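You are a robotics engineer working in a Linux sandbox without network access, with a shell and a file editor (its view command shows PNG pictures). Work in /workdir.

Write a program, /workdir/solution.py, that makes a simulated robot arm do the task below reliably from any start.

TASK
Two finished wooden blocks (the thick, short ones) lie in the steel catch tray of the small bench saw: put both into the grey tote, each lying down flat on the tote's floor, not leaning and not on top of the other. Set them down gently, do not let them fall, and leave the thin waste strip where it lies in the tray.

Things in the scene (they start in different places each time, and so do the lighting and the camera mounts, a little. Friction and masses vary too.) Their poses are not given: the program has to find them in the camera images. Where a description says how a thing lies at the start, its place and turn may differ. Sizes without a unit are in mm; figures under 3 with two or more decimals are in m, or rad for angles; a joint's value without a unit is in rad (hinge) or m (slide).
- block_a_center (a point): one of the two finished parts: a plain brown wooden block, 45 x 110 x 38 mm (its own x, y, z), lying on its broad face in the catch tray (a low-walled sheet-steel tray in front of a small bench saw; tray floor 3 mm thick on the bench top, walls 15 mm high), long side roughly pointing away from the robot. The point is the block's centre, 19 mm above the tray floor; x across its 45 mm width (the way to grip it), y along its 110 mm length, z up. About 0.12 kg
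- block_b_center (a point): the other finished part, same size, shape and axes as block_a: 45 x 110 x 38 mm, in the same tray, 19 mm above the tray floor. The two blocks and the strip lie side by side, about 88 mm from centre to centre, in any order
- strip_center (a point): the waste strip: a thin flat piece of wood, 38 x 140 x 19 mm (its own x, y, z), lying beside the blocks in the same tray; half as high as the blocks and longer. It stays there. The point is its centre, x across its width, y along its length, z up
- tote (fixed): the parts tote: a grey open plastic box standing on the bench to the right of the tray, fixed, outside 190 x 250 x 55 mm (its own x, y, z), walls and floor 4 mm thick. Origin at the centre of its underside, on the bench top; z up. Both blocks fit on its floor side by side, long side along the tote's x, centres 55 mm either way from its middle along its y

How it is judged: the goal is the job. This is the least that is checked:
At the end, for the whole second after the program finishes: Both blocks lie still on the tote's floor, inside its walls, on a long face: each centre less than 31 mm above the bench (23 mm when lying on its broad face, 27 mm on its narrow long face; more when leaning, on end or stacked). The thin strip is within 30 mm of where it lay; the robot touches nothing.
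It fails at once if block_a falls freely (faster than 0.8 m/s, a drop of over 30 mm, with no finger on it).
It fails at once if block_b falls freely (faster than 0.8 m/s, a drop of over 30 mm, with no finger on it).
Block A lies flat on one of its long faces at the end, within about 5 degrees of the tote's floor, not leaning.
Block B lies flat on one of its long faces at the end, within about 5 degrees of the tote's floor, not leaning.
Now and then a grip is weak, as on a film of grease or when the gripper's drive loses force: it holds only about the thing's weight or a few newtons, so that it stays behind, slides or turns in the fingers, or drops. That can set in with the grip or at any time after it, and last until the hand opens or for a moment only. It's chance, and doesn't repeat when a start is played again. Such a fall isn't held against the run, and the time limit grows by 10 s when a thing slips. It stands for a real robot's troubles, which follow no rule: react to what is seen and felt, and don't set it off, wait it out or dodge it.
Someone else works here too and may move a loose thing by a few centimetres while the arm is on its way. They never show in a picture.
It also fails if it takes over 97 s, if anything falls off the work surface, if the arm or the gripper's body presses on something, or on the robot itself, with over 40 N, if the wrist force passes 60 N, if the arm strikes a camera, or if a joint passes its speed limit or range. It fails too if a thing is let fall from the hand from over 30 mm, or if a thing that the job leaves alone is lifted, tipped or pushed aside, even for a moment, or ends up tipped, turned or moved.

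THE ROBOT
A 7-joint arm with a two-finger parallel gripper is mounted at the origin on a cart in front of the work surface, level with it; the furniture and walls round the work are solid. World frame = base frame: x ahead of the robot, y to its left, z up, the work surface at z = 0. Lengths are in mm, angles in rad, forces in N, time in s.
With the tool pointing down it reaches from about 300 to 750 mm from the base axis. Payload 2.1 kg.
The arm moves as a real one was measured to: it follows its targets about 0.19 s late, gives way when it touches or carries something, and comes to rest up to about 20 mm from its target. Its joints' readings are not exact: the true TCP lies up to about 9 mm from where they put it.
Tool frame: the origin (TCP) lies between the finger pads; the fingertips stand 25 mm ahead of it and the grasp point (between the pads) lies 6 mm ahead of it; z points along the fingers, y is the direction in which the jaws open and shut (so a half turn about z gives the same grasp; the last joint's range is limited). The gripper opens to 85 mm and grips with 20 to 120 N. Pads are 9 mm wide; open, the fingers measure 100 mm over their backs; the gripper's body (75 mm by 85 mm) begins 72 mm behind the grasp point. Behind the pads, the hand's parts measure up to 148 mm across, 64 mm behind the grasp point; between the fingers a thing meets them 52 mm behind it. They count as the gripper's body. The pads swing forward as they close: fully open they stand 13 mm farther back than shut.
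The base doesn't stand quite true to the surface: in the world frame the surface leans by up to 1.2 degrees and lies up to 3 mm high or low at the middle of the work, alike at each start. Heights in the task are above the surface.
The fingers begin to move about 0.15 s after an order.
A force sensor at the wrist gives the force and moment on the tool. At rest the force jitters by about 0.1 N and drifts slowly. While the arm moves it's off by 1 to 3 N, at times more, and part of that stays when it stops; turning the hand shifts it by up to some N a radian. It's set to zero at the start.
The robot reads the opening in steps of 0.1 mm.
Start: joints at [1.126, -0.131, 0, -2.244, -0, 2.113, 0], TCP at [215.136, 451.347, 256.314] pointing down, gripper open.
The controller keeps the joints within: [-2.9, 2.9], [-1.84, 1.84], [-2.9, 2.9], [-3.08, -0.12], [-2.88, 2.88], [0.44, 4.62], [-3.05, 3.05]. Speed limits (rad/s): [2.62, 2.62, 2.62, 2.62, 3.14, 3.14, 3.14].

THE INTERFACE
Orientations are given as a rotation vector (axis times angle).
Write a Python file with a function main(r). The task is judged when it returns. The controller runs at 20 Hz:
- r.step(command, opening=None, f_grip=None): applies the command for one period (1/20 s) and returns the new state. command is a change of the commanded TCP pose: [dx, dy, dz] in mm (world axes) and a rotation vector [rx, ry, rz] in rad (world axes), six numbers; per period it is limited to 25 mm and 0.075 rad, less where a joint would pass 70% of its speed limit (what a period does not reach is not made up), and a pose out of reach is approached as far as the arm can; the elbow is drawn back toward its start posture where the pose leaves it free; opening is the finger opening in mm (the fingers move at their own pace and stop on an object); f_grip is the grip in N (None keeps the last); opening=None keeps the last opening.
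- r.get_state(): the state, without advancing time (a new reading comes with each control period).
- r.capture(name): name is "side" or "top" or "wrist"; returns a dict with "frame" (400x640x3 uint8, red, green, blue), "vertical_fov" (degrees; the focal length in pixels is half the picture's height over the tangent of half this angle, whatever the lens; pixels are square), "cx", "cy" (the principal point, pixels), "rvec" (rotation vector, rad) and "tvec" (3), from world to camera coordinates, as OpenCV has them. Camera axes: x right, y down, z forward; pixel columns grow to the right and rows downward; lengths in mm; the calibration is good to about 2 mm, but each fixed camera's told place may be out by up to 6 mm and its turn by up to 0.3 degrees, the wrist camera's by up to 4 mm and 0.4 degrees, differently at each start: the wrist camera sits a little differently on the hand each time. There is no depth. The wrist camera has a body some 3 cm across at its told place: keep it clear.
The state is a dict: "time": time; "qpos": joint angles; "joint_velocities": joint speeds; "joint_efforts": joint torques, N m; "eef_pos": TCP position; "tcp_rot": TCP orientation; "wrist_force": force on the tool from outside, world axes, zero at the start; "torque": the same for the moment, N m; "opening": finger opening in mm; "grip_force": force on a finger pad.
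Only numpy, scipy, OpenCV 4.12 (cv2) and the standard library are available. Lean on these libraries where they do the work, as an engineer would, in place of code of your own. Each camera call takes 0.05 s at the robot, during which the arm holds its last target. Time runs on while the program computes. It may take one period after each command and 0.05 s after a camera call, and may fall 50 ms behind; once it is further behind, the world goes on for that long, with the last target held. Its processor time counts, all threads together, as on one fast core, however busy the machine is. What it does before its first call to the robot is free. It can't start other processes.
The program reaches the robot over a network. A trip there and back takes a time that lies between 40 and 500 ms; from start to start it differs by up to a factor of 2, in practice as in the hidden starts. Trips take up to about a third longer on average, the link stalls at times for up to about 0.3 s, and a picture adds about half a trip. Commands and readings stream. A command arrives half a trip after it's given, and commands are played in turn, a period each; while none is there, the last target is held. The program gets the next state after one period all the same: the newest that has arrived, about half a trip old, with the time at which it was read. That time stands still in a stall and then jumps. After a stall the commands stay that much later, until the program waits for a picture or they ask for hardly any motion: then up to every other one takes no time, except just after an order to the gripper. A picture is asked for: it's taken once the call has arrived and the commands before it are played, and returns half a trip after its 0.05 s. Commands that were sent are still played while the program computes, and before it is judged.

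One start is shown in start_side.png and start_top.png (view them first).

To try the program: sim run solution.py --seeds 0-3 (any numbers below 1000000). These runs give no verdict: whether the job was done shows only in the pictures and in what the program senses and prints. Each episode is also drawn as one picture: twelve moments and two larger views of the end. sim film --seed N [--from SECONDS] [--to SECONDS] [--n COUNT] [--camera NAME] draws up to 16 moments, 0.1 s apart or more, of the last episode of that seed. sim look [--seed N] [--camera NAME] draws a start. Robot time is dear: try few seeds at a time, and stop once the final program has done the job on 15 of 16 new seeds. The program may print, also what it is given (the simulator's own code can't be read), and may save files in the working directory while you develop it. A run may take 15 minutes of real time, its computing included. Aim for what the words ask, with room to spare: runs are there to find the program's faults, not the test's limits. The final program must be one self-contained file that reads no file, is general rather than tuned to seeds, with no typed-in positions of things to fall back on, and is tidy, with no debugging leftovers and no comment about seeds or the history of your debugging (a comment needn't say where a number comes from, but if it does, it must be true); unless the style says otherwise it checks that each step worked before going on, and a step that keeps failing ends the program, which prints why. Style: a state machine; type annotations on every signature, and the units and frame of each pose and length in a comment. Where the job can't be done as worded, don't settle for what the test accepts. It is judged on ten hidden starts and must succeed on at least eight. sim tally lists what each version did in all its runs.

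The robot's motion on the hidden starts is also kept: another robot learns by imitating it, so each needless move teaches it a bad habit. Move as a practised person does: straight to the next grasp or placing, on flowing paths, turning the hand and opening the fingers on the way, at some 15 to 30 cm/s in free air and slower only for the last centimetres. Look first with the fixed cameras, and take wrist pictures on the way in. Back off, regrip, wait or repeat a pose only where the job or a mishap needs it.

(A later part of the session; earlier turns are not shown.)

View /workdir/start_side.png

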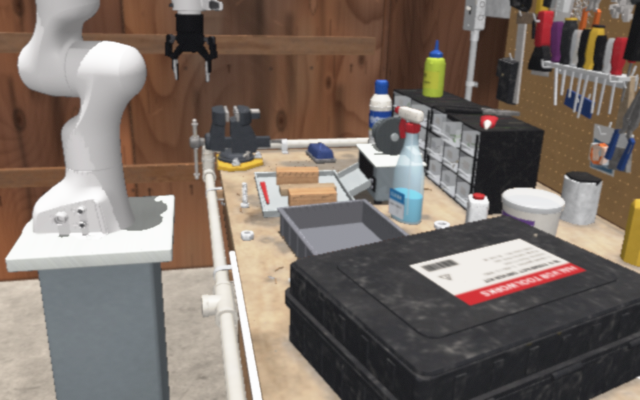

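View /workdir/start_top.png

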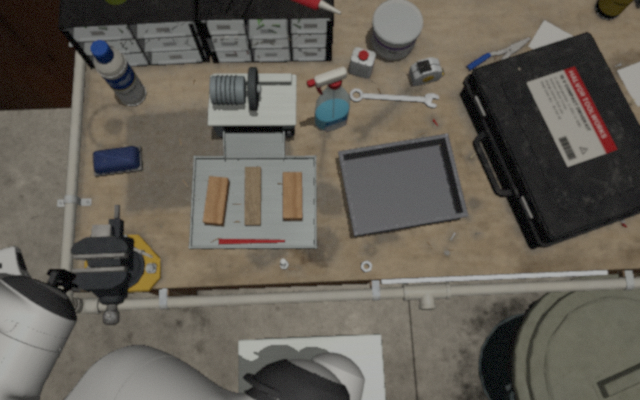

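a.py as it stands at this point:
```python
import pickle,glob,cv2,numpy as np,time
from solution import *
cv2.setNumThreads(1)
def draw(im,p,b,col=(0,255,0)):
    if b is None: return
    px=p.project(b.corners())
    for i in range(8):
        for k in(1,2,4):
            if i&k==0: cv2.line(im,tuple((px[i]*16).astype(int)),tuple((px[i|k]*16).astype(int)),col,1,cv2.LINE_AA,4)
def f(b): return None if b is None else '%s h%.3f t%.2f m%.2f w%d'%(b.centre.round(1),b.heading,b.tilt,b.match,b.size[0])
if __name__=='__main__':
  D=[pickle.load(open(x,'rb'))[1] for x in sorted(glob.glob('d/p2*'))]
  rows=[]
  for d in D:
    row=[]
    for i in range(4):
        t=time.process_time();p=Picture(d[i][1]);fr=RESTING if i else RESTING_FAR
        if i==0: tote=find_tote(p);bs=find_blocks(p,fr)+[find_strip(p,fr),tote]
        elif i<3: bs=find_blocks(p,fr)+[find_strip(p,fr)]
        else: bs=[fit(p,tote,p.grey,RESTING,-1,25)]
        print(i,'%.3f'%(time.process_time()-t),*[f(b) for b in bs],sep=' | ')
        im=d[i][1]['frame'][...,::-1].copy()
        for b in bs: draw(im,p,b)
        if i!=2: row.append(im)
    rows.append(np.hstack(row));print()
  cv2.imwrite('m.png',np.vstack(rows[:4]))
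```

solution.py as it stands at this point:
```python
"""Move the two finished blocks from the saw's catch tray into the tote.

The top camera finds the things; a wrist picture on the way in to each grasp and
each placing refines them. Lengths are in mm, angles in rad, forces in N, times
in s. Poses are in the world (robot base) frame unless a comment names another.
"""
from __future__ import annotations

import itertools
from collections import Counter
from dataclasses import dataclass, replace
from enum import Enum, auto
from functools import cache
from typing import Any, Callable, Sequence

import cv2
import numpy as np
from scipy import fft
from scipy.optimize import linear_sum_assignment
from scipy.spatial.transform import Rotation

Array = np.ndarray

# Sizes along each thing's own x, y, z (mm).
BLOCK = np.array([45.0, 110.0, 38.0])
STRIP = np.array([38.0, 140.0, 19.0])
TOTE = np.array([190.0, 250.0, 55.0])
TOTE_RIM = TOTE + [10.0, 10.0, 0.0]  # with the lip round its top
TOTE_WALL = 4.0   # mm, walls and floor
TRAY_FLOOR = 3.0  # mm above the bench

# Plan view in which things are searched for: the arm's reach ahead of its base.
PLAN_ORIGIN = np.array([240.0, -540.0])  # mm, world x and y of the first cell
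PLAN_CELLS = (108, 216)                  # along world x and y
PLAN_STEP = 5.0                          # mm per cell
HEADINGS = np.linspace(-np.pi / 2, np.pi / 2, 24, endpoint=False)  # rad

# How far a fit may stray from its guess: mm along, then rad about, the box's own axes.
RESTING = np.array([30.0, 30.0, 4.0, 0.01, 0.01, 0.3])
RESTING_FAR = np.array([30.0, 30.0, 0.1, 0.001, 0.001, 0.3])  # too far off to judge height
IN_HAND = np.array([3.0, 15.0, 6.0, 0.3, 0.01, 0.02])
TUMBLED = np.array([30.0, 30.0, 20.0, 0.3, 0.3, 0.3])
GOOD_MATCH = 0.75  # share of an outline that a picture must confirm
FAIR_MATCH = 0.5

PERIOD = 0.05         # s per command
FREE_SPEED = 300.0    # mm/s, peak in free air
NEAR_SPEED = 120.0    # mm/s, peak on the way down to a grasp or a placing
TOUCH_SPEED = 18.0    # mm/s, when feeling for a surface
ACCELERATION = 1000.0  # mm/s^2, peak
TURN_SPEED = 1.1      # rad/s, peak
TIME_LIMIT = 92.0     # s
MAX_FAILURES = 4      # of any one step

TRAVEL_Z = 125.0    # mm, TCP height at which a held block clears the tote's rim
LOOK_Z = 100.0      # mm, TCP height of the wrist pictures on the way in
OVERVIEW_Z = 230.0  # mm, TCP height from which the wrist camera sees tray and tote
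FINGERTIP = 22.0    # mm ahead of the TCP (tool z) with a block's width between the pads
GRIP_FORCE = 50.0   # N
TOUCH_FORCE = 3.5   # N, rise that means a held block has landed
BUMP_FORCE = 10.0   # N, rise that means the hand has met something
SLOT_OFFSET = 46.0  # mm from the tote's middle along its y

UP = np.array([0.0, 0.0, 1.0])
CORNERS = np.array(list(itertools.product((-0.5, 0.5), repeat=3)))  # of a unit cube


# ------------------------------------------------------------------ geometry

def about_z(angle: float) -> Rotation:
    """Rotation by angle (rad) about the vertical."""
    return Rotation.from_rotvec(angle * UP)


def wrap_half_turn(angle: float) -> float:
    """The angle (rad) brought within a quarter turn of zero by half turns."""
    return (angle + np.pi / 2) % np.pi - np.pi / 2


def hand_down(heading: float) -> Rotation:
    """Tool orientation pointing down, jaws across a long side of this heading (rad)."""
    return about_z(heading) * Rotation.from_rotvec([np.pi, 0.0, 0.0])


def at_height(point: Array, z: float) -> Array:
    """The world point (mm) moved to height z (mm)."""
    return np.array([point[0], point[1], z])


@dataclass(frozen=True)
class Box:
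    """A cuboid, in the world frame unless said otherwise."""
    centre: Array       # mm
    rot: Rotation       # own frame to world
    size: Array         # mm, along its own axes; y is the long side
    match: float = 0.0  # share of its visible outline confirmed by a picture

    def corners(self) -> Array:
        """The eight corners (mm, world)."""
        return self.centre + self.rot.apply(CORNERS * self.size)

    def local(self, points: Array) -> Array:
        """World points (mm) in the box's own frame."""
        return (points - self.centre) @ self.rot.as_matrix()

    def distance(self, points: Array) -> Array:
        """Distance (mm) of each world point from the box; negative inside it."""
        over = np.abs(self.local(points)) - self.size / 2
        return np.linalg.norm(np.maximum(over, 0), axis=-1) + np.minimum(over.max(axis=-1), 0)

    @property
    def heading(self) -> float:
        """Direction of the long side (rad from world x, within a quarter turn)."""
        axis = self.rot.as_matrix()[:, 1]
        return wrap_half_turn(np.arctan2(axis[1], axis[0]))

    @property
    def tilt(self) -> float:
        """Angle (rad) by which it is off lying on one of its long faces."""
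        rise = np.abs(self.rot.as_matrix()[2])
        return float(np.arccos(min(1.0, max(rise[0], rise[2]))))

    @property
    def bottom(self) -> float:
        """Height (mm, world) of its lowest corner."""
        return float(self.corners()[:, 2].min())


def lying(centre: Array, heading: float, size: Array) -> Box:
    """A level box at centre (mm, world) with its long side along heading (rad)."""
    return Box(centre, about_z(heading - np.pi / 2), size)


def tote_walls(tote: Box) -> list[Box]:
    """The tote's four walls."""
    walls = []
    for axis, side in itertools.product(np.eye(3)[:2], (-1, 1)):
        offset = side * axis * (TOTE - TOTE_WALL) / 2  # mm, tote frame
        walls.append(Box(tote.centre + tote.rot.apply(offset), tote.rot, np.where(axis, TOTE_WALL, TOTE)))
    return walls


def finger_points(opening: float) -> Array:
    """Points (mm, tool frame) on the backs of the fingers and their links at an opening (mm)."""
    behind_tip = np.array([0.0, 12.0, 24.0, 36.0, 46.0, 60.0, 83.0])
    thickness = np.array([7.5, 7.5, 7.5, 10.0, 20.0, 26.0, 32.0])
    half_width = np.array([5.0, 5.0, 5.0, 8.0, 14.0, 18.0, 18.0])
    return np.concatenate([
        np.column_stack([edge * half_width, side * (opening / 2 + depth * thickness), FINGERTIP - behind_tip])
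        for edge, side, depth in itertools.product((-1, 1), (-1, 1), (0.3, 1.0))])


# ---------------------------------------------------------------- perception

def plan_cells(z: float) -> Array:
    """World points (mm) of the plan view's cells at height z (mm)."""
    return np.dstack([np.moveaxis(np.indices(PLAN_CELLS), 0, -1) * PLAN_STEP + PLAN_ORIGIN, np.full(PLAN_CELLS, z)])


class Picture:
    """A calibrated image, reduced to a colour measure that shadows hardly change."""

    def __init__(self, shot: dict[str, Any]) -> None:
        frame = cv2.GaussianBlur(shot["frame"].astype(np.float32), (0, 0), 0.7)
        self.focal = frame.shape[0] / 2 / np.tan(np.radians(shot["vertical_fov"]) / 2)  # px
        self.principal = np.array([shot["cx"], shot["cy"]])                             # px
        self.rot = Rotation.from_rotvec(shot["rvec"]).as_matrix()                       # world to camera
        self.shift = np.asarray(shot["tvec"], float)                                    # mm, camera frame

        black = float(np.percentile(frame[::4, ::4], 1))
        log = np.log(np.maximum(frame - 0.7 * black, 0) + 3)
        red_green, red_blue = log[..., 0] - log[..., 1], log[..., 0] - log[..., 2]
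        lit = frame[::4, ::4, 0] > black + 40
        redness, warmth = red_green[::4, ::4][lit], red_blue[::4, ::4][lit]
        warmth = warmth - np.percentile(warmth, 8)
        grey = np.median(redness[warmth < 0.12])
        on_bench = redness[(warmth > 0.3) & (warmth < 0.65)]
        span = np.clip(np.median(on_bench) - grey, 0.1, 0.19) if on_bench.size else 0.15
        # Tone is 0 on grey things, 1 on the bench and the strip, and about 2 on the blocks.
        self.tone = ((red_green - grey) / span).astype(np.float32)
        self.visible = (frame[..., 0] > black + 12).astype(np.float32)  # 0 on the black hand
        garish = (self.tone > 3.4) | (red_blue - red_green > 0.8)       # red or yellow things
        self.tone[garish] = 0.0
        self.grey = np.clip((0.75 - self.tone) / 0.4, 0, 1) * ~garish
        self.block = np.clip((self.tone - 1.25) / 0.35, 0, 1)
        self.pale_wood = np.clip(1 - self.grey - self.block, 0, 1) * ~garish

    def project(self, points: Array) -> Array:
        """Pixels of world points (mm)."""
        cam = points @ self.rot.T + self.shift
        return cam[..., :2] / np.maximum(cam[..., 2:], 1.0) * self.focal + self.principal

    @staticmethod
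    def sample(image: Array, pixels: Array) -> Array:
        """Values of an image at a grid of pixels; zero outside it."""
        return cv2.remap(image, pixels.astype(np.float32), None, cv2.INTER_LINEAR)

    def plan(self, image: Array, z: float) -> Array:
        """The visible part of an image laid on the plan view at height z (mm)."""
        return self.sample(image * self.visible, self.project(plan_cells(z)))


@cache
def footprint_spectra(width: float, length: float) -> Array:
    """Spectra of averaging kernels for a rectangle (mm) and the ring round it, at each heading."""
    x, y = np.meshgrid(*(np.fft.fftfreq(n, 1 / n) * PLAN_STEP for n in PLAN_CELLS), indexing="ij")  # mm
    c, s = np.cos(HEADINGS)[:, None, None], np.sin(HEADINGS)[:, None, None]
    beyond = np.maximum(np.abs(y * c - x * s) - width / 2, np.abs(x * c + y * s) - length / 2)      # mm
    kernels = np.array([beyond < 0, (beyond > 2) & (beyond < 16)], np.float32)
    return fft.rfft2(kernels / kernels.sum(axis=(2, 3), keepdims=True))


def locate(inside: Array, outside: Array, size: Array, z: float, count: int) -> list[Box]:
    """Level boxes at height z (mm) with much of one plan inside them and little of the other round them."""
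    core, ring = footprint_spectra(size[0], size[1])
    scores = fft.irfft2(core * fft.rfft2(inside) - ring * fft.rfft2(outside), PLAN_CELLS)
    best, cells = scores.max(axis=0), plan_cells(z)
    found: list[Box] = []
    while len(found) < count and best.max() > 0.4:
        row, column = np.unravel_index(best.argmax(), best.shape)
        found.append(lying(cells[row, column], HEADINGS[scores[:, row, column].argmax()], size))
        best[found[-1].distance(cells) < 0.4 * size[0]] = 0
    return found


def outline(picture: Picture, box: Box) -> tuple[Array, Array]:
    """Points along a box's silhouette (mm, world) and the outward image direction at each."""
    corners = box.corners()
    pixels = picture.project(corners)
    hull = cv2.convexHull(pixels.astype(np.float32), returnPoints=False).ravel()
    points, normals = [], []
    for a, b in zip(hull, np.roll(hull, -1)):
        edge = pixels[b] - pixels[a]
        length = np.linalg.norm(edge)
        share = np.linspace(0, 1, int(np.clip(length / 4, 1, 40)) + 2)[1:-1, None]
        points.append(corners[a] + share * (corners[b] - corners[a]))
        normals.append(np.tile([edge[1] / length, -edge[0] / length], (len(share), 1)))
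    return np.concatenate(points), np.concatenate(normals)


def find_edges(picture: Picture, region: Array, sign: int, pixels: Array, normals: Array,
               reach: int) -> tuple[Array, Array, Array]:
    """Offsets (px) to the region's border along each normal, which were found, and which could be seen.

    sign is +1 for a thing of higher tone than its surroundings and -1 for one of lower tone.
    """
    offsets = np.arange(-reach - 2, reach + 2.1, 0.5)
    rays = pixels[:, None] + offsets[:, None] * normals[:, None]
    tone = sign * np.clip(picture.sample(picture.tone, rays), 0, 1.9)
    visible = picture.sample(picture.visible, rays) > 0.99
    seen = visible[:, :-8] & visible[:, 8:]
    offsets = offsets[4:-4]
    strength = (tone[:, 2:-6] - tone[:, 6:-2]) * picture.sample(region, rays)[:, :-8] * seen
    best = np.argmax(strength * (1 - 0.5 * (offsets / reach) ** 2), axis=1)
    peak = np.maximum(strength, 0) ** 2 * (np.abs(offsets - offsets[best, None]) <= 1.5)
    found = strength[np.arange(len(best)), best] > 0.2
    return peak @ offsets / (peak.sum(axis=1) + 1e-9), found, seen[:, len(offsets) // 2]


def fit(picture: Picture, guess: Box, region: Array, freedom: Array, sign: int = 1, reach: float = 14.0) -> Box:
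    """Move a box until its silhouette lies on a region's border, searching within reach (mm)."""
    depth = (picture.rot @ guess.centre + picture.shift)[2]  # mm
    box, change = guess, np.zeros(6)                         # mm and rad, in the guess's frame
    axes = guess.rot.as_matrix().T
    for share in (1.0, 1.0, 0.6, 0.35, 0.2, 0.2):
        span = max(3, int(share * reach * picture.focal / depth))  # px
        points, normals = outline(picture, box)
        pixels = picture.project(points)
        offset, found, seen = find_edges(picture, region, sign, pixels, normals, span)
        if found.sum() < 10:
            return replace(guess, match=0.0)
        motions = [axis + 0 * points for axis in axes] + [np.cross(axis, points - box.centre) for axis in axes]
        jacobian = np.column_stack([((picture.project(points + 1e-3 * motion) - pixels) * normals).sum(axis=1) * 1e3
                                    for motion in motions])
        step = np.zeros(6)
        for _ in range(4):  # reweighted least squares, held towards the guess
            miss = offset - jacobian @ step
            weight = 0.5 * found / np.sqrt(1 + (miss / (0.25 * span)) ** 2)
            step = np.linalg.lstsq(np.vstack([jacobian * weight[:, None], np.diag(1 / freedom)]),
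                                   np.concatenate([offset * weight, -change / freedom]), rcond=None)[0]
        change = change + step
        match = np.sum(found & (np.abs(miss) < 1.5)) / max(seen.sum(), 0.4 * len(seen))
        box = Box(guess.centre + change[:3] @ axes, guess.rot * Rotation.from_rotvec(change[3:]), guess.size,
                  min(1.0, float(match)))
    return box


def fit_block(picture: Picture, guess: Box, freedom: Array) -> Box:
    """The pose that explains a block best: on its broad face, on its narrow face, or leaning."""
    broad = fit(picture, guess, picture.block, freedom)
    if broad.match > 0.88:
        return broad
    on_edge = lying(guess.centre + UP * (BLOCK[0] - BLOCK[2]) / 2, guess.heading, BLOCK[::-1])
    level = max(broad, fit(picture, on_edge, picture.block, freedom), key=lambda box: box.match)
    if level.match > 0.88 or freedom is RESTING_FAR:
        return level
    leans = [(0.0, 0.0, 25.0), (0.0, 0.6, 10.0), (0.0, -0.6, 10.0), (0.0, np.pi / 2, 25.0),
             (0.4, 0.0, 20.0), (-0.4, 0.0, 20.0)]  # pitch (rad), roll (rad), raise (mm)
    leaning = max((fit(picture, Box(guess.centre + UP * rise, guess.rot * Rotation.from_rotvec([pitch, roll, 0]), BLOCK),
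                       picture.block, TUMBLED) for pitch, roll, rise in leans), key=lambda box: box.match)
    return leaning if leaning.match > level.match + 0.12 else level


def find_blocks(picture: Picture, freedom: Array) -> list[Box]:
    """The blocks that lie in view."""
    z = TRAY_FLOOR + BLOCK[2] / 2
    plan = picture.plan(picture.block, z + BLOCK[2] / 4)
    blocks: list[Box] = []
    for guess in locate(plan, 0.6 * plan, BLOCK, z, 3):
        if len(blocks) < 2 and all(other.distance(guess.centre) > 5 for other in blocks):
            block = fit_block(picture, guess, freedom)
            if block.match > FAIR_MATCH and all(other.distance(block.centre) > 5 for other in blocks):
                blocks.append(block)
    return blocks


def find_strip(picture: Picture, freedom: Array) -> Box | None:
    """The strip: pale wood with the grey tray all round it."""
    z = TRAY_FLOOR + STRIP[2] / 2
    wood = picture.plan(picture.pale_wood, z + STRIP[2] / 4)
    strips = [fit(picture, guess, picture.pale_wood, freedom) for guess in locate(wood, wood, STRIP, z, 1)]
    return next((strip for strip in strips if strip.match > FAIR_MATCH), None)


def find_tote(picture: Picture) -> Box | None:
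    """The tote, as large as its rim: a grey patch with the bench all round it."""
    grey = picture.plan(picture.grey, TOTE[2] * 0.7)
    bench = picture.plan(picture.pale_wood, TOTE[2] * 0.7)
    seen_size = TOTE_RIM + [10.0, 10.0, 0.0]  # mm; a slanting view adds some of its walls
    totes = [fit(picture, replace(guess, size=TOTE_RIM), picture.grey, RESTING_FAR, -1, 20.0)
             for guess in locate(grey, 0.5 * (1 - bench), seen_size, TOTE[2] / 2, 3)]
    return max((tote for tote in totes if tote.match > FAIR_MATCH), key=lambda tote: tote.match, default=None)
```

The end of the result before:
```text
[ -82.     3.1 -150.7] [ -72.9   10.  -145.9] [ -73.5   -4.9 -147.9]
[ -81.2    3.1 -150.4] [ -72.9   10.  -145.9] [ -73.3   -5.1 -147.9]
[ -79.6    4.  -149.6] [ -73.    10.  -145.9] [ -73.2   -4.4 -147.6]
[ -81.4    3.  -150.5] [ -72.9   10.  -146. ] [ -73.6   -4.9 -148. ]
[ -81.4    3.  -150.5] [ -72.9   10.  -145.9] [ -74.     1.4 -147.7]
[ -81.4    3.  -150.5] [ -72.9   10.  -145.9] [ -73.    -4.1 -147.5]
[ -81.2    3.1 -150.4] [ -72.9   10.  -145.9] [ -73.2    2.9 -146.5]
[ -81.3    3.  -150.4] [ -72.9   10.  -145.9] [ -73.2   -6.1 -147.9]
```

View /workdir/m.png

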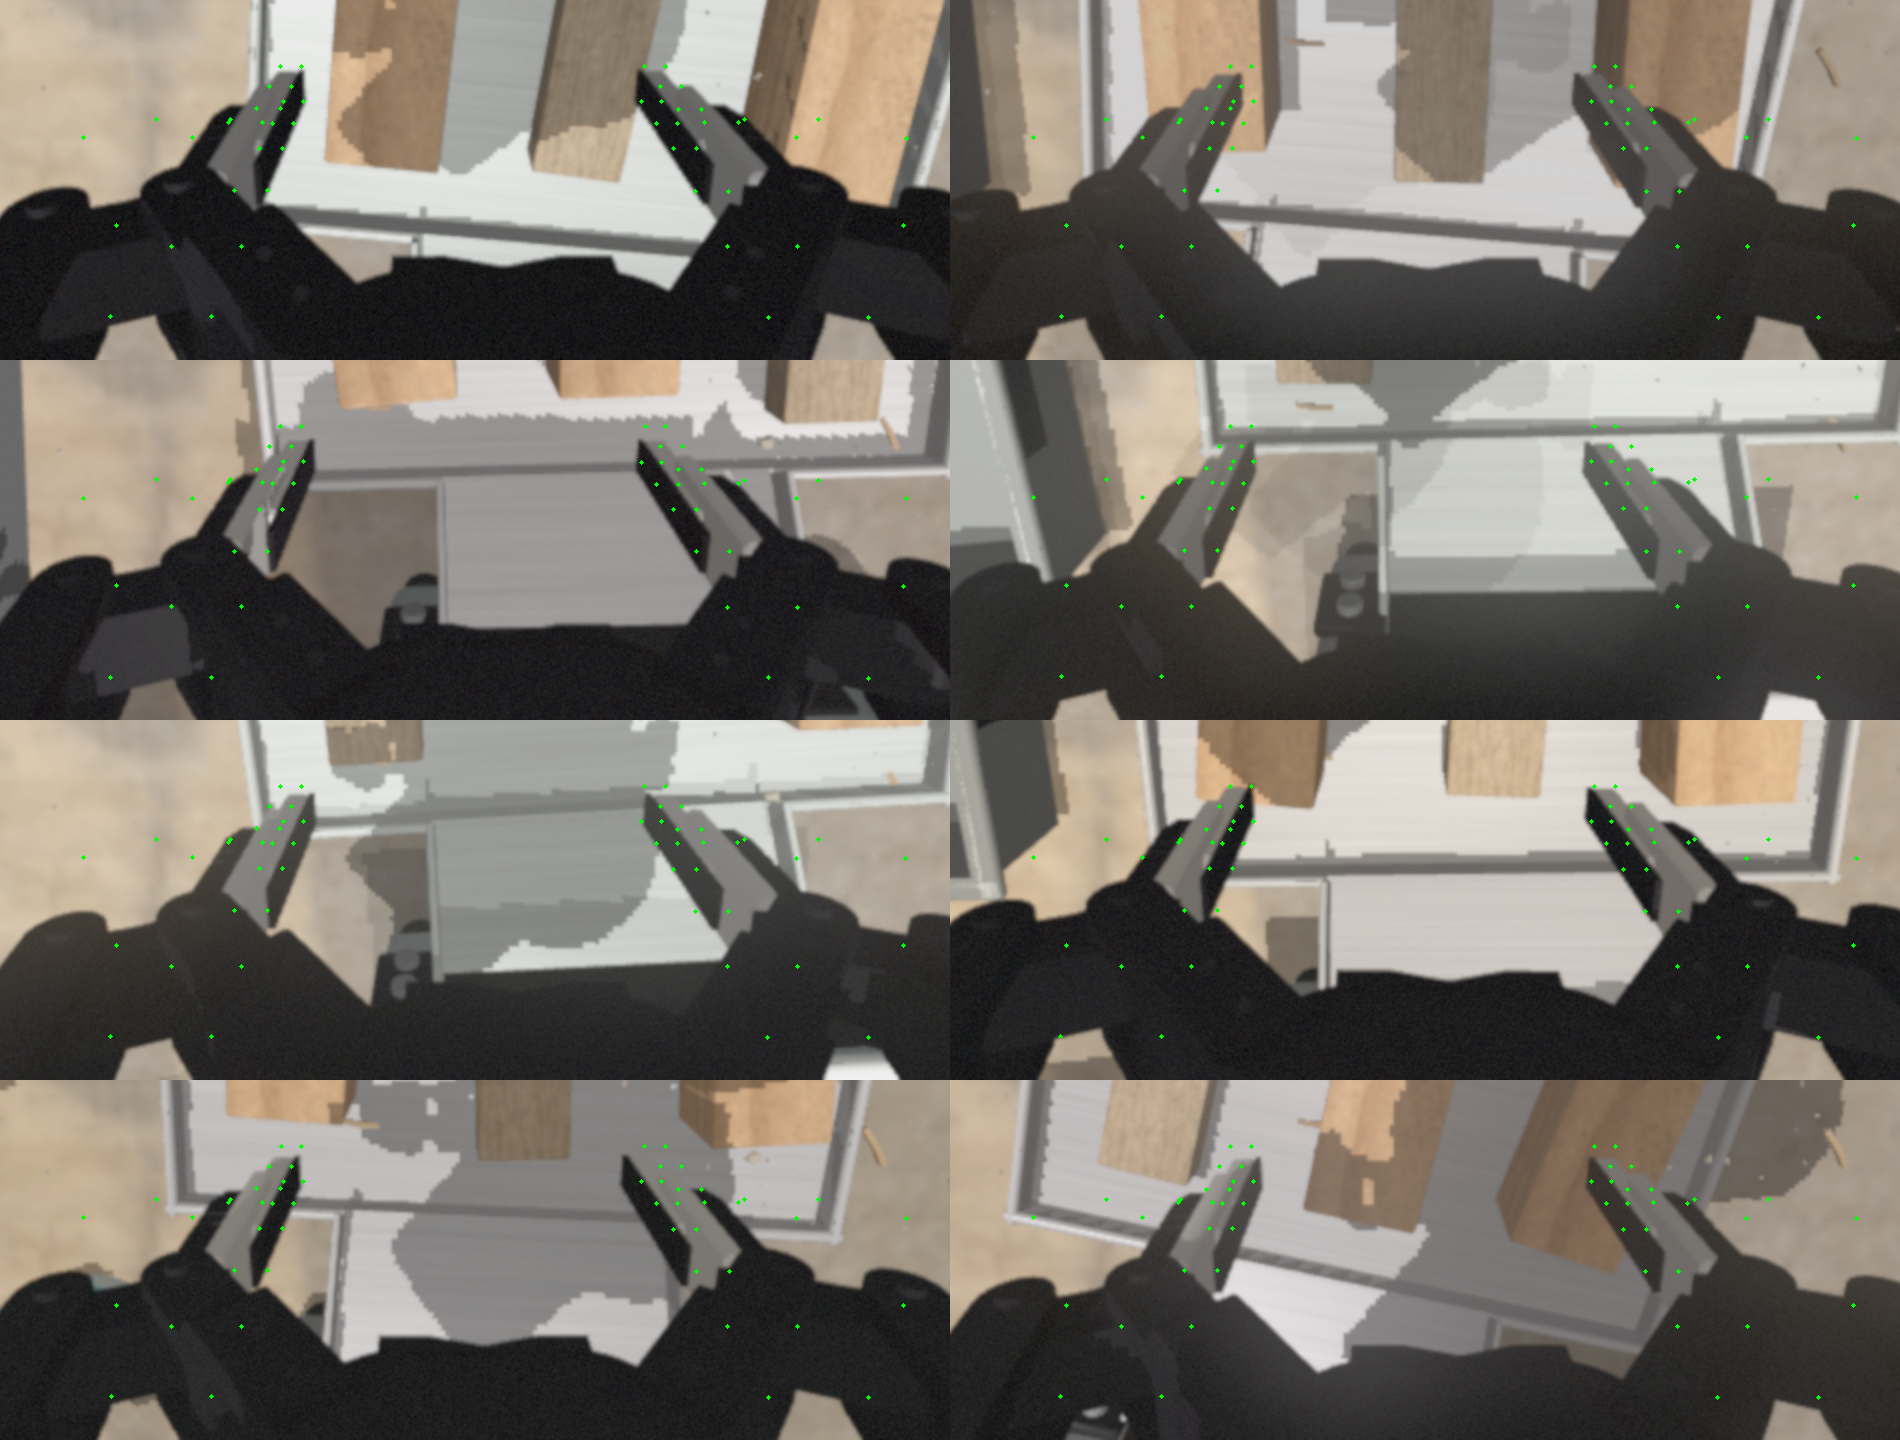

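```bash
cd /workdir; python3 - <<'E'
s=open('solution.py').read()
def rep(a,b):
    global s
    assert a in s,a
    s=s.replace(a,b)
rep('TOTE_RIM = TOTE + [10.0, 10.0, 0.0]  # with the lip round its top\n','TOTE_LIP = 7.0    # mm by which its rim stands out\n')
rep('''    match: float = 0.0  # share of its visible outline confirmed by a picture
''','''    lip: float = 0.0    # mm by which its top stands out all round
    match: float = 0.0  # share of its visible outline confirmed by a picture
''')
rep('''        return self.centre + self.rot.apply(CORNERS * self.size)''','''        flare = 2 * self.lip * CORNERS * (1 - UP) * (CORNERS[:, 2:] > 0)
        return self.centre + self.rot.apply(CORNERS * self.size + flare)''')
rep('''        box = Box(guess.centre + change[:3] @ axes, guess.rot * Rotation.from_rotvec(change[3:]), guess.size,
                  min(1.0, float(match)))''','''        box = replace(guess, centre=guess.centre + change[:3] @ axes,
                      rot=guess.rot * Rotation.from_rotvec(change[3:]), match=min(1.0, float(match)))''')
rep('np.abs(miss) < 1.5','np.abs(miss) < 1.8')
rep('"""The tote, as large as its rim:','"""The tote:')
rep('''TOTE_RIM + [10.0, 10.0, 0.0]  # mm; a slanting view adds some of its walls''','''TOTE + 3 * TOTE_LIP * (1 - UP)  # mm; a slanting view adds some of its walls''')
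rep('size=TOTE_RIM)','size=TOTE, lip=TOTE_LIP)')
rep('''FINGERTIP = 22.0    # mm ahead of the TCP (tool z) with a block's width between the pads\n''','')
rep('''UP = np.array''','''# The wrist camera's pose in the tool frame (mm, rad), as its pictures report it.
CAMERA_PLACE = np.array([-72.9, 10.0, -145.9])
CAMERA_TURN = Rotation.from_rotvec([-0.2066, 0.2049, -1.5613])

UP = np.array''')
rep('''@dataclass(frozen=True)
class Box:''','''@dataclass(frozen=True)
class Pose:
    """A pose of the tool in the world frame."""
    pos: Array     # mm
    rot: Rotation  # tool frame to world

    def world(self, points: Array) -> Array:
        """Tool-frame points (mm) in the world frame."""
        return self.pos + points @ self.rot.as_matrix().T


@dataclass(frozen=True)
class Box:''')
rep('''    @property
    def heading(''','''    def relative_to(self, tool: Pose) -> Box:
        """The same box in the tool frame."""
        return replace(self, centre=tool.rot.inv().apply(self.centre - tool.pos), rot=tool.rot.inv() * self.rot)

    def carried_by(self, tool: Pose) -> Box:
        """A tool-frame box in the world frame."""
        return replace(self, centre=tool.world(self.centre), rot=tool.rot * self.rot)

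    @property
    def heading(''')
a=s.index('def tote_walls');b=s.index('# ---------------------------------------------------------------- perception')
s=s[:a]+'''def tote_walls(tote: Box) -> list[Box]:
    """The tote's four walls, as thick as its rim."""
    walls = []
    for axis, side in itertools.product(np.eye(3)[:2], (-1, 1)):
        offset = side * axis * (TOTE - TOTE_WALL + TOTE_LIP) / 2  # mm, tote frame
        walls.append(Box(tote.centre + tote.rot.apply(offset), tote.rot, np.where(axis, TOTE_WALL + TOTE_LIP, TOTE)))
    return walls


def fingertip(opening: float) -> float:
    """How far (mm, tool z) the fingertips stand ahead of the TCP at an opening (mm)."""
    return 25.0 - 13.0 * (opening / FULL_OPENING) ** 2.3


def finger_points(opening: float) -> Array:
    """The fingers and their links (mm, tool frame) at an opening (mm), by side, level and corner."""
    behind_tip = np.array([0.0, 12.0, 24.0, 36.0, 46.0, 60.0, 83.0])
    thickness = np.array([7.5, 7.5, 8.5, 11.0, 17.0, 24.0, 32.0])
    half_width = np.array([5.0, 5.0, 5.0, 8.0, 12.0, 16.0, 18.0])
    points = [[[edge * half_width, side * (opening / 2 + back * thickness), fingertip(opening) - behind_tip]
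               for edge, back in itertools.product((-1, 1), (0, 1))] for side in (-1, 1)]
    return np.moveaxis(np.array(points), 3, 1)


'''+s[b:]
rep('GRIP_FORCE = 50.0 ','FULL_OPENING = 85.0  # mm\nGRIP_FORCE = 50.0 ')
rep('''    def project(self''','''    @property
    def tool(self) -> Pose:
        """Where the tool was when this wrist picture was taken."""
        rot = Rotation.from_matrix(self.rot.T) * CAMERA_TURN.inv()
        return Pose(-self.rot.T @ self.shift - rot.apply(CAMERA_PLACE), rot)

    def hide_hand(self, opening: float) -> None:
        """Mark what the hand covers in a wrist picture, at an opening (mm), as not visible."""
        left, right = finger_points(opening)
        body = CORNERS * [60.0, 150.0, 20.0] - 76.0 * UP  # mm, tool frame
        for part in (left[:4], left[3:], right[:4], right[3:], body):
            hull = cv2.convexHull(self.project(self.tool.world(part.reshape(-1, 3))).astype(np.int32))
            cv2.fillConvexPoly(self.visible, hull, 0.0)
            cv2.polylines(self.visible, [hull], True, 0.0, 10)

    def project(self''')
a=s.index('def fit_block');b=s.index('def find_strip')
s=s[:a]+'''def fit_block(picture: Picture, guess: Box, freedom: Array, tumbled: bool) -> Box:
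    """A block on its broad face or, if it may have tumbled and fits better so, on its narrow face or leaning."""
    level = fit(picture, guess, picture.block, freedom)
    if not tumbled or level.match > 0.95:
        return level
    on_edge = fit(picture, lying(guess.centre + UP * (BLOCK[0] - BLOCK[2]) / 2, guess.heading, BLOCK[::-1]),
                  picture.block, freedom)
    level = on_edge if on_edge.match > level.match + 0.04 else level
    if level.match > 0.9 or freedom is RESTING_FAR:
        return level
    leans = [(0.0, 0.0, 25.0), (0.0, 0.6, 10.0), (0.0, -0.6, 10.0), (0.0, np.pi / 2, 25.0),
             (0.4, 0.0, 20.0), (-0.4, 0.0, 20.0)]  # pitch (rad), roll (rad), rise (mm)
    guesses = [Box(guess.centre + UP * rise, guess.rot * Rotation.from_rotvec([pitch, roll, 0.0]), BLOCK)
               for pitch, roll, rise in leans]
    leaning = max((fit(picture, box, picture.block, TUMBLED) for box in guesses), key=lambda box: box.match)
    return leaning if leaning.match > level.match + 0.1 else level


def find_blocks(picture: Picture, freedom: Array, tumbled: bool) -> list[Box]:
    """The blocks that lie in view."""
    z = TRAY_FLOOR + BLOCK[2] / 2
    plan = picture.plan(picture.block, z + BLOCK[2] / 4)
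    blocks: list[Box] = []
    for guess in locate(plan, 0.6 * plan, BLOCK, z, 3):
        if len(blocks) < 2 and all(other.distance(guess.centre) > 5 for other in blocks):
            block = fit_block(picture, guess, freedom, tumbled)
            if block.match > FAIR_MATCH and all(other.distance(block.centre) > 5 for other in blocks):
                blocks.append(block)
    return blocks


'''+s[b:]
s+='''

# ------------------------------------------------------------------ planning

@dataclass(frozen=True)
class HandPlan:
    """Where the hand goes to take or leave a block."""
    pose: Pose
    opening: float    # mm
    clearance: float  # mm from the open fingers to the nearest thing


def plan_grasp(block: Box, obstacles: Sequence[Box]) -> HandPlan:
    """A grasp from above, deep and central unless the fingers need room."""
    rot = hand_down(block.heading)
    along, across = rot.apply([1.0, 0.0, 0.0]), rot.apply([0.0, 1.0, 0.0])
    width = np.ptp(block.corners() @ across)  # mm
    options = np.array(list(itertools.product(
        (0.0, -3.0, 3.0, -6.0, 6.0),  # mm off centre, across the block
        (0.0, -12.0, 12.0),           # mm off centre, along it
        (9.0, 2.0, -5.0))))           # mm by which the shut-on fingertips are below its centre
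    places = block.centre + options @ np.array([across, along, -UP]) + fingertip(width) * UP
    best_score, best = -np.inf, None
    for opening in np.minimum(width + np.array([24.0, 17.0, 10.0]), FULL_OPENING):
        fingers = Pose(np.zeros(3), rot).world(finger_points(opening).reshape(-1, 3))
        clearance = np.min([(opening - width) / 2 - np.abs(options[:, 0])]
                           + [box.distance(places[:, None] + fingers).min(axis=1) for box in obstacles], axis=0)
        score = np.minimum(clearance, 10.0) - np.abs(options[:, :2]) @ [0.1, 0.2] + 0.2 * options[:, 2]
        i = int(score.argmax())
        if score[i] > best_score:
            best_score, best = score[i], HandPlan(Pose(places[i], rot), float(opening), float(clearance[i]))
    return best


def plan_slot(tote: Box, others: Sequence[Box]) -> tuple[Box, float]:
    """A place for a block on the tote's floor, the far one if free, and the room (mm) the fingers have there."""
    heading = wrap_half_turn(tote.heading + np.pi / 2)
    leftward = about_z(heading).apply([0.0, 1.0, 0.0])
    z = tote.centre[2] - TOTE[2] / 2 + TOTE_WALL + BLOCK[2] / 2
    fingers = finger_points(BLOCK[0] + RELEASE_GAP).reshape(-1, 3)
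    best_score, best = -np.inf, None
    for offset in (-SLOT_OFFSET, SLOT_OFFSET, -55.0, 55.0, -64.0, 64.0, -72.0, 72.0):
        slot = lying(at_height(tote.centre + offset * leftward, z), heading, BLOCK)
        points = np.vstack([Pose(slot.centre + 13.0 * UP, hand_down(heading)).world(fingers), slot.corners()])
        room = min(float(box.distance(points).min()) for box in [*tote_walls(tote), *others])
        if min(room, 14.0) > best_score:
            best_score, best = min(room, 14.0), (slot, room)
    return best


def in_tote(block: Box, tote: Box) -> bool:
    """Whether a block lies flat on the tote's floor, inside its walls."""
    local = tote.local(block.corners())  # mm, tote frame
    inside = np.all(np.abs(local[:, :2]) < TOTE[:2] / 2 + 3)
    return bool(inside and block.tilt < 0.09 and local[:, 2].min() < -TOTE[2] / 2 + TOTE_WALL + 13)


# -------------------------------------------------------------------- motion

@dataclass(frozen=True)
class Leg:
    """One straight part of a path."""
    pos: Array                   # mm, world: where the TCP ends
    rot: Rotation | None = None  # tool orientation at the end; None keeps it
    speed: float = FREE_SPEED    # mm/s, peak
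    overlap: float = 0.0         # share of it that runs while the leg before is ending


class Arm:
    """Streams smooth paths to the robot and keeps its newest readings."""

    def __init__(self, robot: Any) -> None:
        self.robot = robot
        self.state: dict[str, Any] = robot.get_state()
        self.target = self.pose  # where the commands sent so far should bring the tool
        self.opening_order = FULL_OPENING

    @property
    def pose(self) -> Pose:
        """The measured tool pose."""
        return Pose(np.array(self.state["eef_pos"]), Rotation.from_rotvec(self.state["tcp_rot"]))

    @property
    def force(self) -> Array:
        """The force on the tool (N, world)."""
        return np.array(self.state["wrist_force"])

    @property
    def opening(self) -> float:
        """The measured finger opening (mm)."""
        return float(self.state["opening"])

    def step(self, shift: Array = np.zeros(3), turn: Array = np.zeros(3)) -> None:
        """Move the target by a shift (mm) and a rotation vector (rad) for one period."""
        self.state = self.robot.step([*shift, *turn], opening=self.opening_order, f_grip=GRIP_FORCE)
        self.target = Pose(self.target.pos + shift, Rotation.from_rotvec(turn) * self.target.rot)

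    def follow(self, legs: Sequence[Leg], stop: Callable[[], bool] = lambda: False,
               opening: float | None = None) -> bool:
        """Run the legs blended into one path; False if stop cut it short.

        An opening (mm) is ordered half way along.
        """
        pos, rot, begin, end = self.target.pos, self.target.rot, 0.0, 0.0
        parts = []
        for leg in legs:
            end_rot = rot if leg.rot is None else leg.rot
            shift, turn = leg.pos - pos, (end_rot * rot.inv()).as_rotvec()
            length = np.linalg.norm(shift)
            duration = max(1.5 * length / leg.speed, np.sqrt(6 * length / ACCELERATION),
                           1.5 * np.linalg.norm(turn) / TURN_SPEED, PERIOD)
            begin = max(begin, end - leg.overlap * duration)
            end = max(end, begin + duration)
            parts.append((begin, duration, np.concatenate([shift, turn])))
            pos, rot = leg.pos, end_rot
        times = np.arange(np.ceil(end / PERIOD) + 1) * PERIOD
        commands = np.zeros((len(times) - 1, 6))
        for begin, duration, change in parts:
            phase = np.clip((times - begin) / duration, 0, 1)
            commands += np.outer(np.diff(phase ** 2 * (3 - 2 * phase)), change)
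        for i, command in enumerate(commands):
            if opening is not None and i >= len(commands) // 2:
                self.opening_order = opening
            self.step(command[:3], command[3:])
            if stop():
                return False
        return True

    def wait_for(self, done: Callable[[], bool], timeout: float, velocity: Array = np.zeros(3)) -> bool:
        """Hold still, or creep at a velocity (mm/s), until done; False if the timeout (s) comes first."""
        for _ in range(round(timeout / PERIOD)):
            if done():
                return True
            self.step(velocity * PERIOD)
        return done()

    def look(self, camera: str) -> Picture:
        """Take a picture."""
        picture = Picture(self.robot.capture(camera))
        self.state = self.robot.get_state()
        if camera == "wrist":
            picture.hide_hand(self.opening)
        return picture

    def take_up_error(self) -> None:
        """Count further paths from where the arm came to rest, which cancels its standing error."""
        self.target = self.pose


# ------------------------------------------------------------- state machine

class State(Enum):
    SURVEY = auto()    # find everything with the top camera
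    APPROACH = auto()  # go above the next block and look at it
    GRASP = auto()     # go down and grip it
    CARRY = auto()     # bring it above its place in the tote and look again
    PLACE = auto()     # set it down and let go
    INSPECT = auto()   # rise and see that both blocks lie in the tote
    SEARCH = auto()    # find the blocks again after a mishap
    DONE = auto()


class StepFailed(Exception):
    """A step did not work; the job carries on from another state."""

    def __init__(self, reason: str, resume: State) -> None:
        super().__init__(reason)
        self.resume = resume


class Job:
    """What is known of the scene, and one method for each state."""

    tote: Box
    strip: Box
    blocks: list[Box]  # the one being worked on comes first
    grasp: HandPlan
    held: Box          # the gripped block, in the tool frame

    def __init__(self, arm: Arm) -> None:
        self.arm = arm
        self.tumbled = False  # whether a block may have left its broad face

    def run(self) -> None:
        """Step through the states until the job is done or a step keeps failing."""
        steps = {State.SURVEY: self.survey, State.APPROACH: self.approach, State.GRASP: self.take,
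                 State.CARRY: self.carry, State.PLACE: self.place, State.INSPECT: self.inspect,
                 State.SEARCH: self.search}
        state, failures = State.SURVEY, Counter()
        while state is not State.DONE:
            if self.arm.state["time"] > TIME_LIMIT:
                print(f"Stopped before {state.name}: out of time.")
                return
            try:
                state = steps[state]()
            except StepFailed as failure:
                print(f"{self.arm.state['time']:.1f} s, {state.name}: {failure}")
                failures[state] += 1
                if failures[state] >= MAX_FAILURES:
                    print(f"Stopped: {state.name} keeps failing.")
                    return
                state = failure.resume
        print("Both blocks lie flat in the tote.")

    # --- what is known

    def update_blocks(self, seen: Sequence[Box]) -> set[int]:
        """Replace each known block by the seen one nearest to it; returns the indices replaced."""
        if not seen:
            return set()
        rows, columns = linear_sum_assignment(
            [[np.linalg.norm(old.centre - new.centre) for new in seen] for old in self.blocks])
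        for row, column in zip(rows, columns):
            self.blocks[row] = seen[column]
        return set(rows)

    def update_tote(self, picture: Picture) -> bool:
        """Refine the tote from a wrist picture, if it shows enough of it."""
        tote = fit(picture, self.tote, picture.grey, RESTING, -1, 25.0)
        if tote.match > GOOD_MATCH:
            self.tote = tote
        return tote.match > GOOD_MATCH

    def choose_block(self) -> bool:
        """Put the block to be moved next first; False if both lie in the tote."""
        self.blocks.sort(key=lambda block: (in_tote(block, self.tote), -round(block.centre[2] / 40),
                                            np.linalg.norm(block.centre - self.tote.centre)))
        if in_tote(self.blocks[0], self.tote):
            return False
        if in_tote(self.blocks[1], self.tote) and plan_slot(self.tote, self.blocks[1:])[1] < 3:
            self.blocks.reverse()  # it lies in the way and must be moved aside first
        return True

    def obstacles(self) -> list[Box]:
        """What the fingers must keep clear of when they take the first block."""
        return [self.blocks[1], self.strip, *tote_walls(self.tote)]

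    def block_lost(self) -> bool:
        """Whether the fingers have shut further than a block allows."""
        return self.arm.opening < BLOCK.min() - 6

    def rise(self, z: float) -> Leg:
        """The leg straight up to at least height z (mm)."""
        return Leg(at_height(self.arm.target.pos, max(z, self.arm.target.pos[2])))

    # --- states

    def survey(self) -> State:
        """Find the tote, the strip and both blocks from above."""
        picture = self.arm.look("top")
        tote, strip = find_tote(picture), find_strip(picture, RESTING_FAR)
        blocks = find_blocks(picture, RESTING_FAR, self.tumbled)
        if tote is None or strip is None or len(blocks) < 2:
            raise StepFailed("the tote, the strip or a block was not found", State.SURVEY)
        self.tote, self.strip, self.blocks = tote, strip, blocks
        return State.APPROACH if self.choose_block() else State.DONE

    def approach(self) -> State:
        """Arc over to the block, and plan the grasp from a wrist picture."""
        arm, block = self.arm, self.blocks[0]
        up = self.rise(TRAVEL_Z)
        look_z = LOOK_Z + max(0.0, block.centre[2] - 25.0)
        arm.follow([up, Leg(at_height(block.centre, up.pos[2]), hand_down(block.heading), overlap=0.22),
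                    Leg(at_height(block.centre, look_z), overlap=0.8)], opening=BLOCK[0] + 24.0)
        picture = arm.look("wrist")
        arm.take_up_error()
        if 0 not in self.update_blocks(find_blocks(picture, RESTING, self.tumbled)):
            raise StepFailed("the block is not where it was seen", State.SEARCH)
        self.strip = find_strip(picture, RESTING) or self.strip
        if self.blocks[0].match < GOOD_MATCH and np.linalg.norm((self.blocks[0].centre - block.centre)[:2]) > 15:
            raise StepFailed("the block has moved and is partly hidden", State.APPROACH)
        self.grasp = plan_grasp(self.blocks[0], self.obstacles())
        if self.grasp.clearance < 1.5:
            raise StepFailed("no room for the fingers", State.SEARCH)
        return State.GRASP

    def take(self) -> State:
        """Go down round the block and grip it."""
        arm, goal = self.arm, self.grasp.pose
        free_force = arm.force

        def bumped() -> bool:
            return bool(np.linalg.norm(arm.force - free_force) > BUMP_FORCE)

        arm.opening_order = self.grasp.opening
        arm.follow([Leg(at_height(goal.pos, arm.target.pos[2]), goal.rot),
                    Leg(goal.pos, speed=NEAR_SPEED, overlap=0.4)], bumped)
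        arm.wait_for(lambda: bumped() or arm.pose.pos[2] < goal.pos[2] + 12, 1.0)
        if bumped() or arm.pose.pos[2] > goal.pos[2] + 12:
            raise StepFailed("the fingers met something on the way down", State.APPROACH)
        arm.opening_order = 0.0
        arm.wait_for(lambda: self.block_lost() or (arm.state["grip_force"] > 10 and arm.opening < BLOCK[0] + 3), 1.6)
        if abs(arm.opening - (BLOCK[0] + BLOCK[2]) / 2) > 8 or arm.state["grip_force"] < 10:
            reason = f"no firm grip ({arm.opening:.0f} mm, {arm.state['grip_force']:.0f} N)"
            self.let_go(self.grasp.opening)
            raise StepFailed(reason, State.APPROACH)

        # The pads have centred the block and squared it up, all but its pitch.
        before = self.blocks[0].relative_to(arm.pose)
        axis = before.rot.apply([0.0, 1.0, 0.0])
        pitch = Rotation.from_rotvec([0.0, -np.arctan(axis[2] / axis[0]), 0.0])
        size = BLOCK if arm.opening > (BLOCK[0] + BLOCK[2]) / 2 else BLOCK[::-1]
        self.held = Box(before.centre * [1, 0, 1], pitch * hand_down(0.0).inv() * about_z(-np.pi / 2), size)
        return State.CARRY

    def carry(self) -> State:
        """Arc over the rim to the free place, and see the tote and how the block sits in the hand."""
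        arm = self.arm
        slot, _ = plan_slot(self.tote, self.blocks[1:])
        hang = max(0.0, arm.pose.pos[2] - self.held.carried_by(arm.pose).bottom - 36.0)  # mm more than usual
        up = self.rise(TRAVEL_Z + hang)
        arrived = arm.follow([up, Leg(at_height(slot.centre, up.pos[2]), hand_down(slot.heading), overlap=0.22),
                              Leg(at_height(slot.centre, LOOK_Z + hang), overlap=0.6)], self.block_lost)
        if arrived:
            picture = arm.look("wrist")
            arm.take_up_error()
        if self.block_lost():
            self.tumbled = True
            self.blocks[0] = self.held.carried_by(arm.pose)
            raise StepFailed("the block slipped out of the fingers", State.SEARCH)
        self.update_tote(picture)
        held = fit(picture, self.held.carried_by(picture.tool), picture.block, IN_HAND)
        if held.match > FAIR_MATCH:
            self.held = held.relative_to(picture.tool)
        if self.tote.distance(self.blocks[1].centre) < 0:
            other = fit(picture, self.blocks[1], picture.block, RESTING, reach=25.0)
            if other.match > GOOD_MATCH:
                self.blocks[1] = other
        return State.PLACE

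    def place(self) -> State:
        """Lower the block, level, until the floor takes its weight, then open."""
        arm = self.arm
        slot, _ = plan_slot(self.tote, self.blocks[1:])
        axis = self.held.rot.apply([0.0, 1.0, 0.0])
        pitch = np.arctan(axis[2] / axis[0])  # rad by which the block has turned between the pads
        rot = hand_down(slot.heading) * Rotation.from_rotvec([0.0, np.clip(pitch, -0.5, 0.5), 0.0])
        at_origin = self.held.carried_by(Pose(np.zeros(3), rot))
        goal = at_height(slot.centre - at_origin.centre, slot.bottom - at_origin.bottom)
        free_force = arm.force[2]

        def landed() -> bool:
            return self.block_lost() or bool(arm.force[2] - free_force > TOUCH_FORCE)

        arm.follow([Leg(at_height(goal, arm.target.pos[2]), rot),
                    Leg(goal + 3 * UP, speed=NEAR_SPEED, overlap=0.5)], landed)
        touched = arm.wait_for(landed, 2.0, -TOUCH_SPEED * UP)
        self.blocks[0] = self.held.carried_by(arm.pose)
        if self.block_lost():
            self.tumbled = True
            raise StepFailed("the block slipped out of the fingers", State.SEARCH)
        if not touched or arm.pose.pos[2] > goal[2] + 20:
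            raise StepFailed("the floor was not felt where it should be", State.CARRY)
        self.let_go(self.held.size[0] + RELEASE_GAP)
        self.blocks[0] = replace(slot, size=self.held.size)
        return State.APPROACH if self.choose_block() else State.INSPECT

    def let_go(self, opening: float) -> None:
        """Stop pressing down and open the fingers to an opening (mm)."""
        arm, shut = self.arm, self.arm.opening
        arm.opening_order = opening
        arm.follow([Leg(at_height(arm.target.pos, max(arm.target.pos[2], arm.pose.pos[2])))])
        if not arm.wait_for(lambda: arm.opening > min(shut + 1.5, opening - 2), 2.0):
            raise StepFailed("the fingers did not open", State.SEARCH)

    def inspect(self) -> State:
        """Rise clear and confirm in a wrist picture that both blocks lie flat in the tote."""
        arm = self.arm
        arm.follow([self.rise(INSPECT_Z)])
        picture = arm.look("wrist")
        if len(self.update_blocks(find_blocks(picture, RESTING, True))) < 2:
            raise StepFailed("a block was not seen in the tote", State.SEARCH)
        if self.choose_block():
            self.tumbled = True
            raise StepFailed("a block does not lie flat in the tote", State.APPROACH)
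        return State.DONE

    def search(self) -> State:
        """Look down on tray and tote together and find both blocks again."""
        arm = self.arm
        middle = (self.blocks[0].centre + self.blocks[1].centre) / 2
        up = self.rise(TRAVEL_Z)
        arm.follow([up, Leg(at_height(middle, OVERVIEW_Z), hand_down(0.0), overlap=0.3)], opening=FULL_OPENING)
        picture = arm.look("wrist")
        self.update_tote(picture)
        if len(self.update_blocks(find_blocks(picture, RESTING, self.tumbled))) < 2:
            raise StepFailed("a block was not found", State.SEARCH)
        return State.APPROACH if self.choose_block() else State.DONE


def main(r: Any) -> None:
    """Do the job with the robot r."""
    cv2.setNumThreads(1)
    Job(Arm(r)).run()
'''
rep('SLOT_OFFSET =','RELEASE_GAP = 14.0  # mm by which the fingers open to let go\nSLOT_OFFSET =')
rep('OVERVIEW_Z =','INSPECT_Z = 150.0   # mm, TCP height from which the wrist camera sees all of the tote\nOVERVIEW_Z =')
open('solution.py','w').write(s)
E
cat > mk.py <<'E'
import sys
# builds dbg.py = solution + logging (+ optional test hooks)
extra=open(sys.argv[1]).read() if len(sys.argv)>1 else ''
open('dbg.py','w').write(open('solution.py').read()+'''
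import pickle,time as _t
def _f(b): return '%s h%.2f t%.2f m%.2f w%d'%(b.centre.round(1),b.heading,b.tilt,b.match,b.size[0])
class Rec:
    def __init__(s,r): s.r=r;s.log=[];s.caps=[];s.ev=[];s.job=None;s.name=''
    def get_state(s): return s.r.get_state()
    def step(s,c,opening=None,f_grip=None):
        c,opening=hook(s,c,opening)
        st=s.r.step(c,opening=opening,f_grip=f_grip);s.log.append((s.name,s.job.arm.target.pos+c[:3],opening,st));return st
    def capture(s,n):
        c=s.r.capture(n);s.caps.append((n,c,s.r.get_state(),s.name));return c
def hook(s,c,o): return c,o
def main(r):
    cv2.setNumThreads(1)
    rec=Rec(r);job=Job(Arm(rec));rec.job=job
    def wrap(n):
        g=getattr(job,n)
        def w():
            rec.name=n;k=len(rec.log)
            try: return g()
            finally:
                a=job.arm;o='%5.1f %-8s tcp%s F%s o%.1f g%.0f '%(a.state['time'],n,a.pose.pos.round(1),a.force.round(1),a.opening,a.state['grip_force'])
                try:
                    if n in('survey','approach','inspect','search'): o+=' | '.join(_f(b) for b in job.blocks)
                    if n=='approach': o+=' cl%.0f op%.0f'%(job.grasp.clearance,job.grasp.opening)
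                    if n=='take': o+='err%s'%(a.pose.pos-job.grasp.pose.pos).round(1)
                    if n in('survey','carry'): o+=' tote '+_f(job.tote)
                    if n=='carry': o+=' held '+_f(job.held)
                    if n=='place': o+='Fmax %.1f'%max(l[3]['wrist_force'][2] for l in rec.log[k:])
                    rec.ev.append((len(rec.caps)-1,n,[(b.corners()) for b in job.blocks+[job.tote,job.strip]],(job.held.centre,job.held.rot.as_rotvec(),job.held.size) if n=='carry' else None))
                except Exception as e: o+=repr(e)
                print(o)
        setattr(job,n,w)
    for n in('survey','approach','take','carry','place','inspect','search','nudge'):
        if hasattr(job,n): wrap(n)
    try: job.run()
    finally:
        nm='d/r_%.2f_%d.pkl'%(rec.caps[0][1]['tvec'][0],_t.time()%100000);print(nm)
        pickle.dump((rec.log,rec.caps,rec.ev),open(nm,'wb'))
'''+extra)
E
python3 mk.py; sim run dbg.py --seeds 1
```

```text
seed 1: ran (25.9 s, 0.33 s of it while the program computed)
  peaks (forces smoothed over 0.04 s; joint_speed as a share of its limit): {'wrist_N': 10.24, 'joint_speed': 0.25}
  printed:
      0.5 survey   tcp[214.8 450.7 253.9] F[-0.   0.1  0.1] o85.4 g0 [506.5  59.2  22. ] h0.08 t0.00 m1.00 w45 | [498.8 149.2  22. ] h0.10 t0.00 m1.00 w45 tote [ 465.1 -208.3   27.5] h1.55 t0.00 m0.99 w190
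      4.1 approach tcp[501.5  56.2  96. ] F[-0.4 -0.1 -0.7] o69.0 g0 [521.4  47.1  23.2] h0.10 t0.00 m1.00 w45 | [511.5 139.2  20.6] h0.13 t0.00 m1.00 w45 cl12 op69
      6.4 take     tcp[521.4  50.3  40.1] F[0.2 0.2 0.1] o43.4 g52 err[-0.1  3.2  3.9]
      9.3 carry    tcp[ 459.8 -247.7  100.5] F[-0.2  0.3 -1.5] o43.4 g52  tote [ 477.3 -225.8   27.2] h1.56 t0.01 m1.00 w190 held [-1.3  3.1 14.8] h-0.01 t0.00 m1.00 w45
     11.9 place    tcp[ 481.6 -268.8   39.2] F[-0.9 -0.1  1.2] o45.8 g0 Fmax 10.1
     15.1 approach tcp[511.5 136.9 103.2] F[-0.2 -0.2 -0.2] o69.0 g0 [513.9 137.2  23.1] h0.12 t0.00 m1.00 w45 | [ 477.  -271.8   22.7] h-0.01 t0.00 m0.00 w45 cl12 op69
     17.4 take     tcp[518.1 135.3  37.5] F[ 0.9  0.  -0.1] o43.5 g52 err[ 4.1 -1.9  1.3]
     20.3 carry    tcp[ 478.3 -180.    97.3] F[-0.5  0.  -2.1] o43.5 g52  tote [ 479.9 -226.3   29.1] h1.56 t0.01 m0.99 w190 held [-5.2  2.8 11.3] h0.01 t0.00 m1.00 w45
     22.8 place    tcp[ 487.6 -176.6   36.6] F[-0.5  0.   1. ] o46.0 g0 Fmax 8.6
     24.4 inspect  tcp[ 498.6 -177.2  152.4] F[-0.3 -0.1  0.1] o59.1 g0 [ 482.1 -181.8   25.9] h-0.04 t0.00 m1.00 w45 | [ 483.  -274.2   25. ] h-0.02 t0.00 m1.00 w45
    Both blocks lie flat in the tote.
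    d/r_26.73_18436.pkl
seed 1 drawn, picture: /workdir/pics/film_10_1.png
1 run
```

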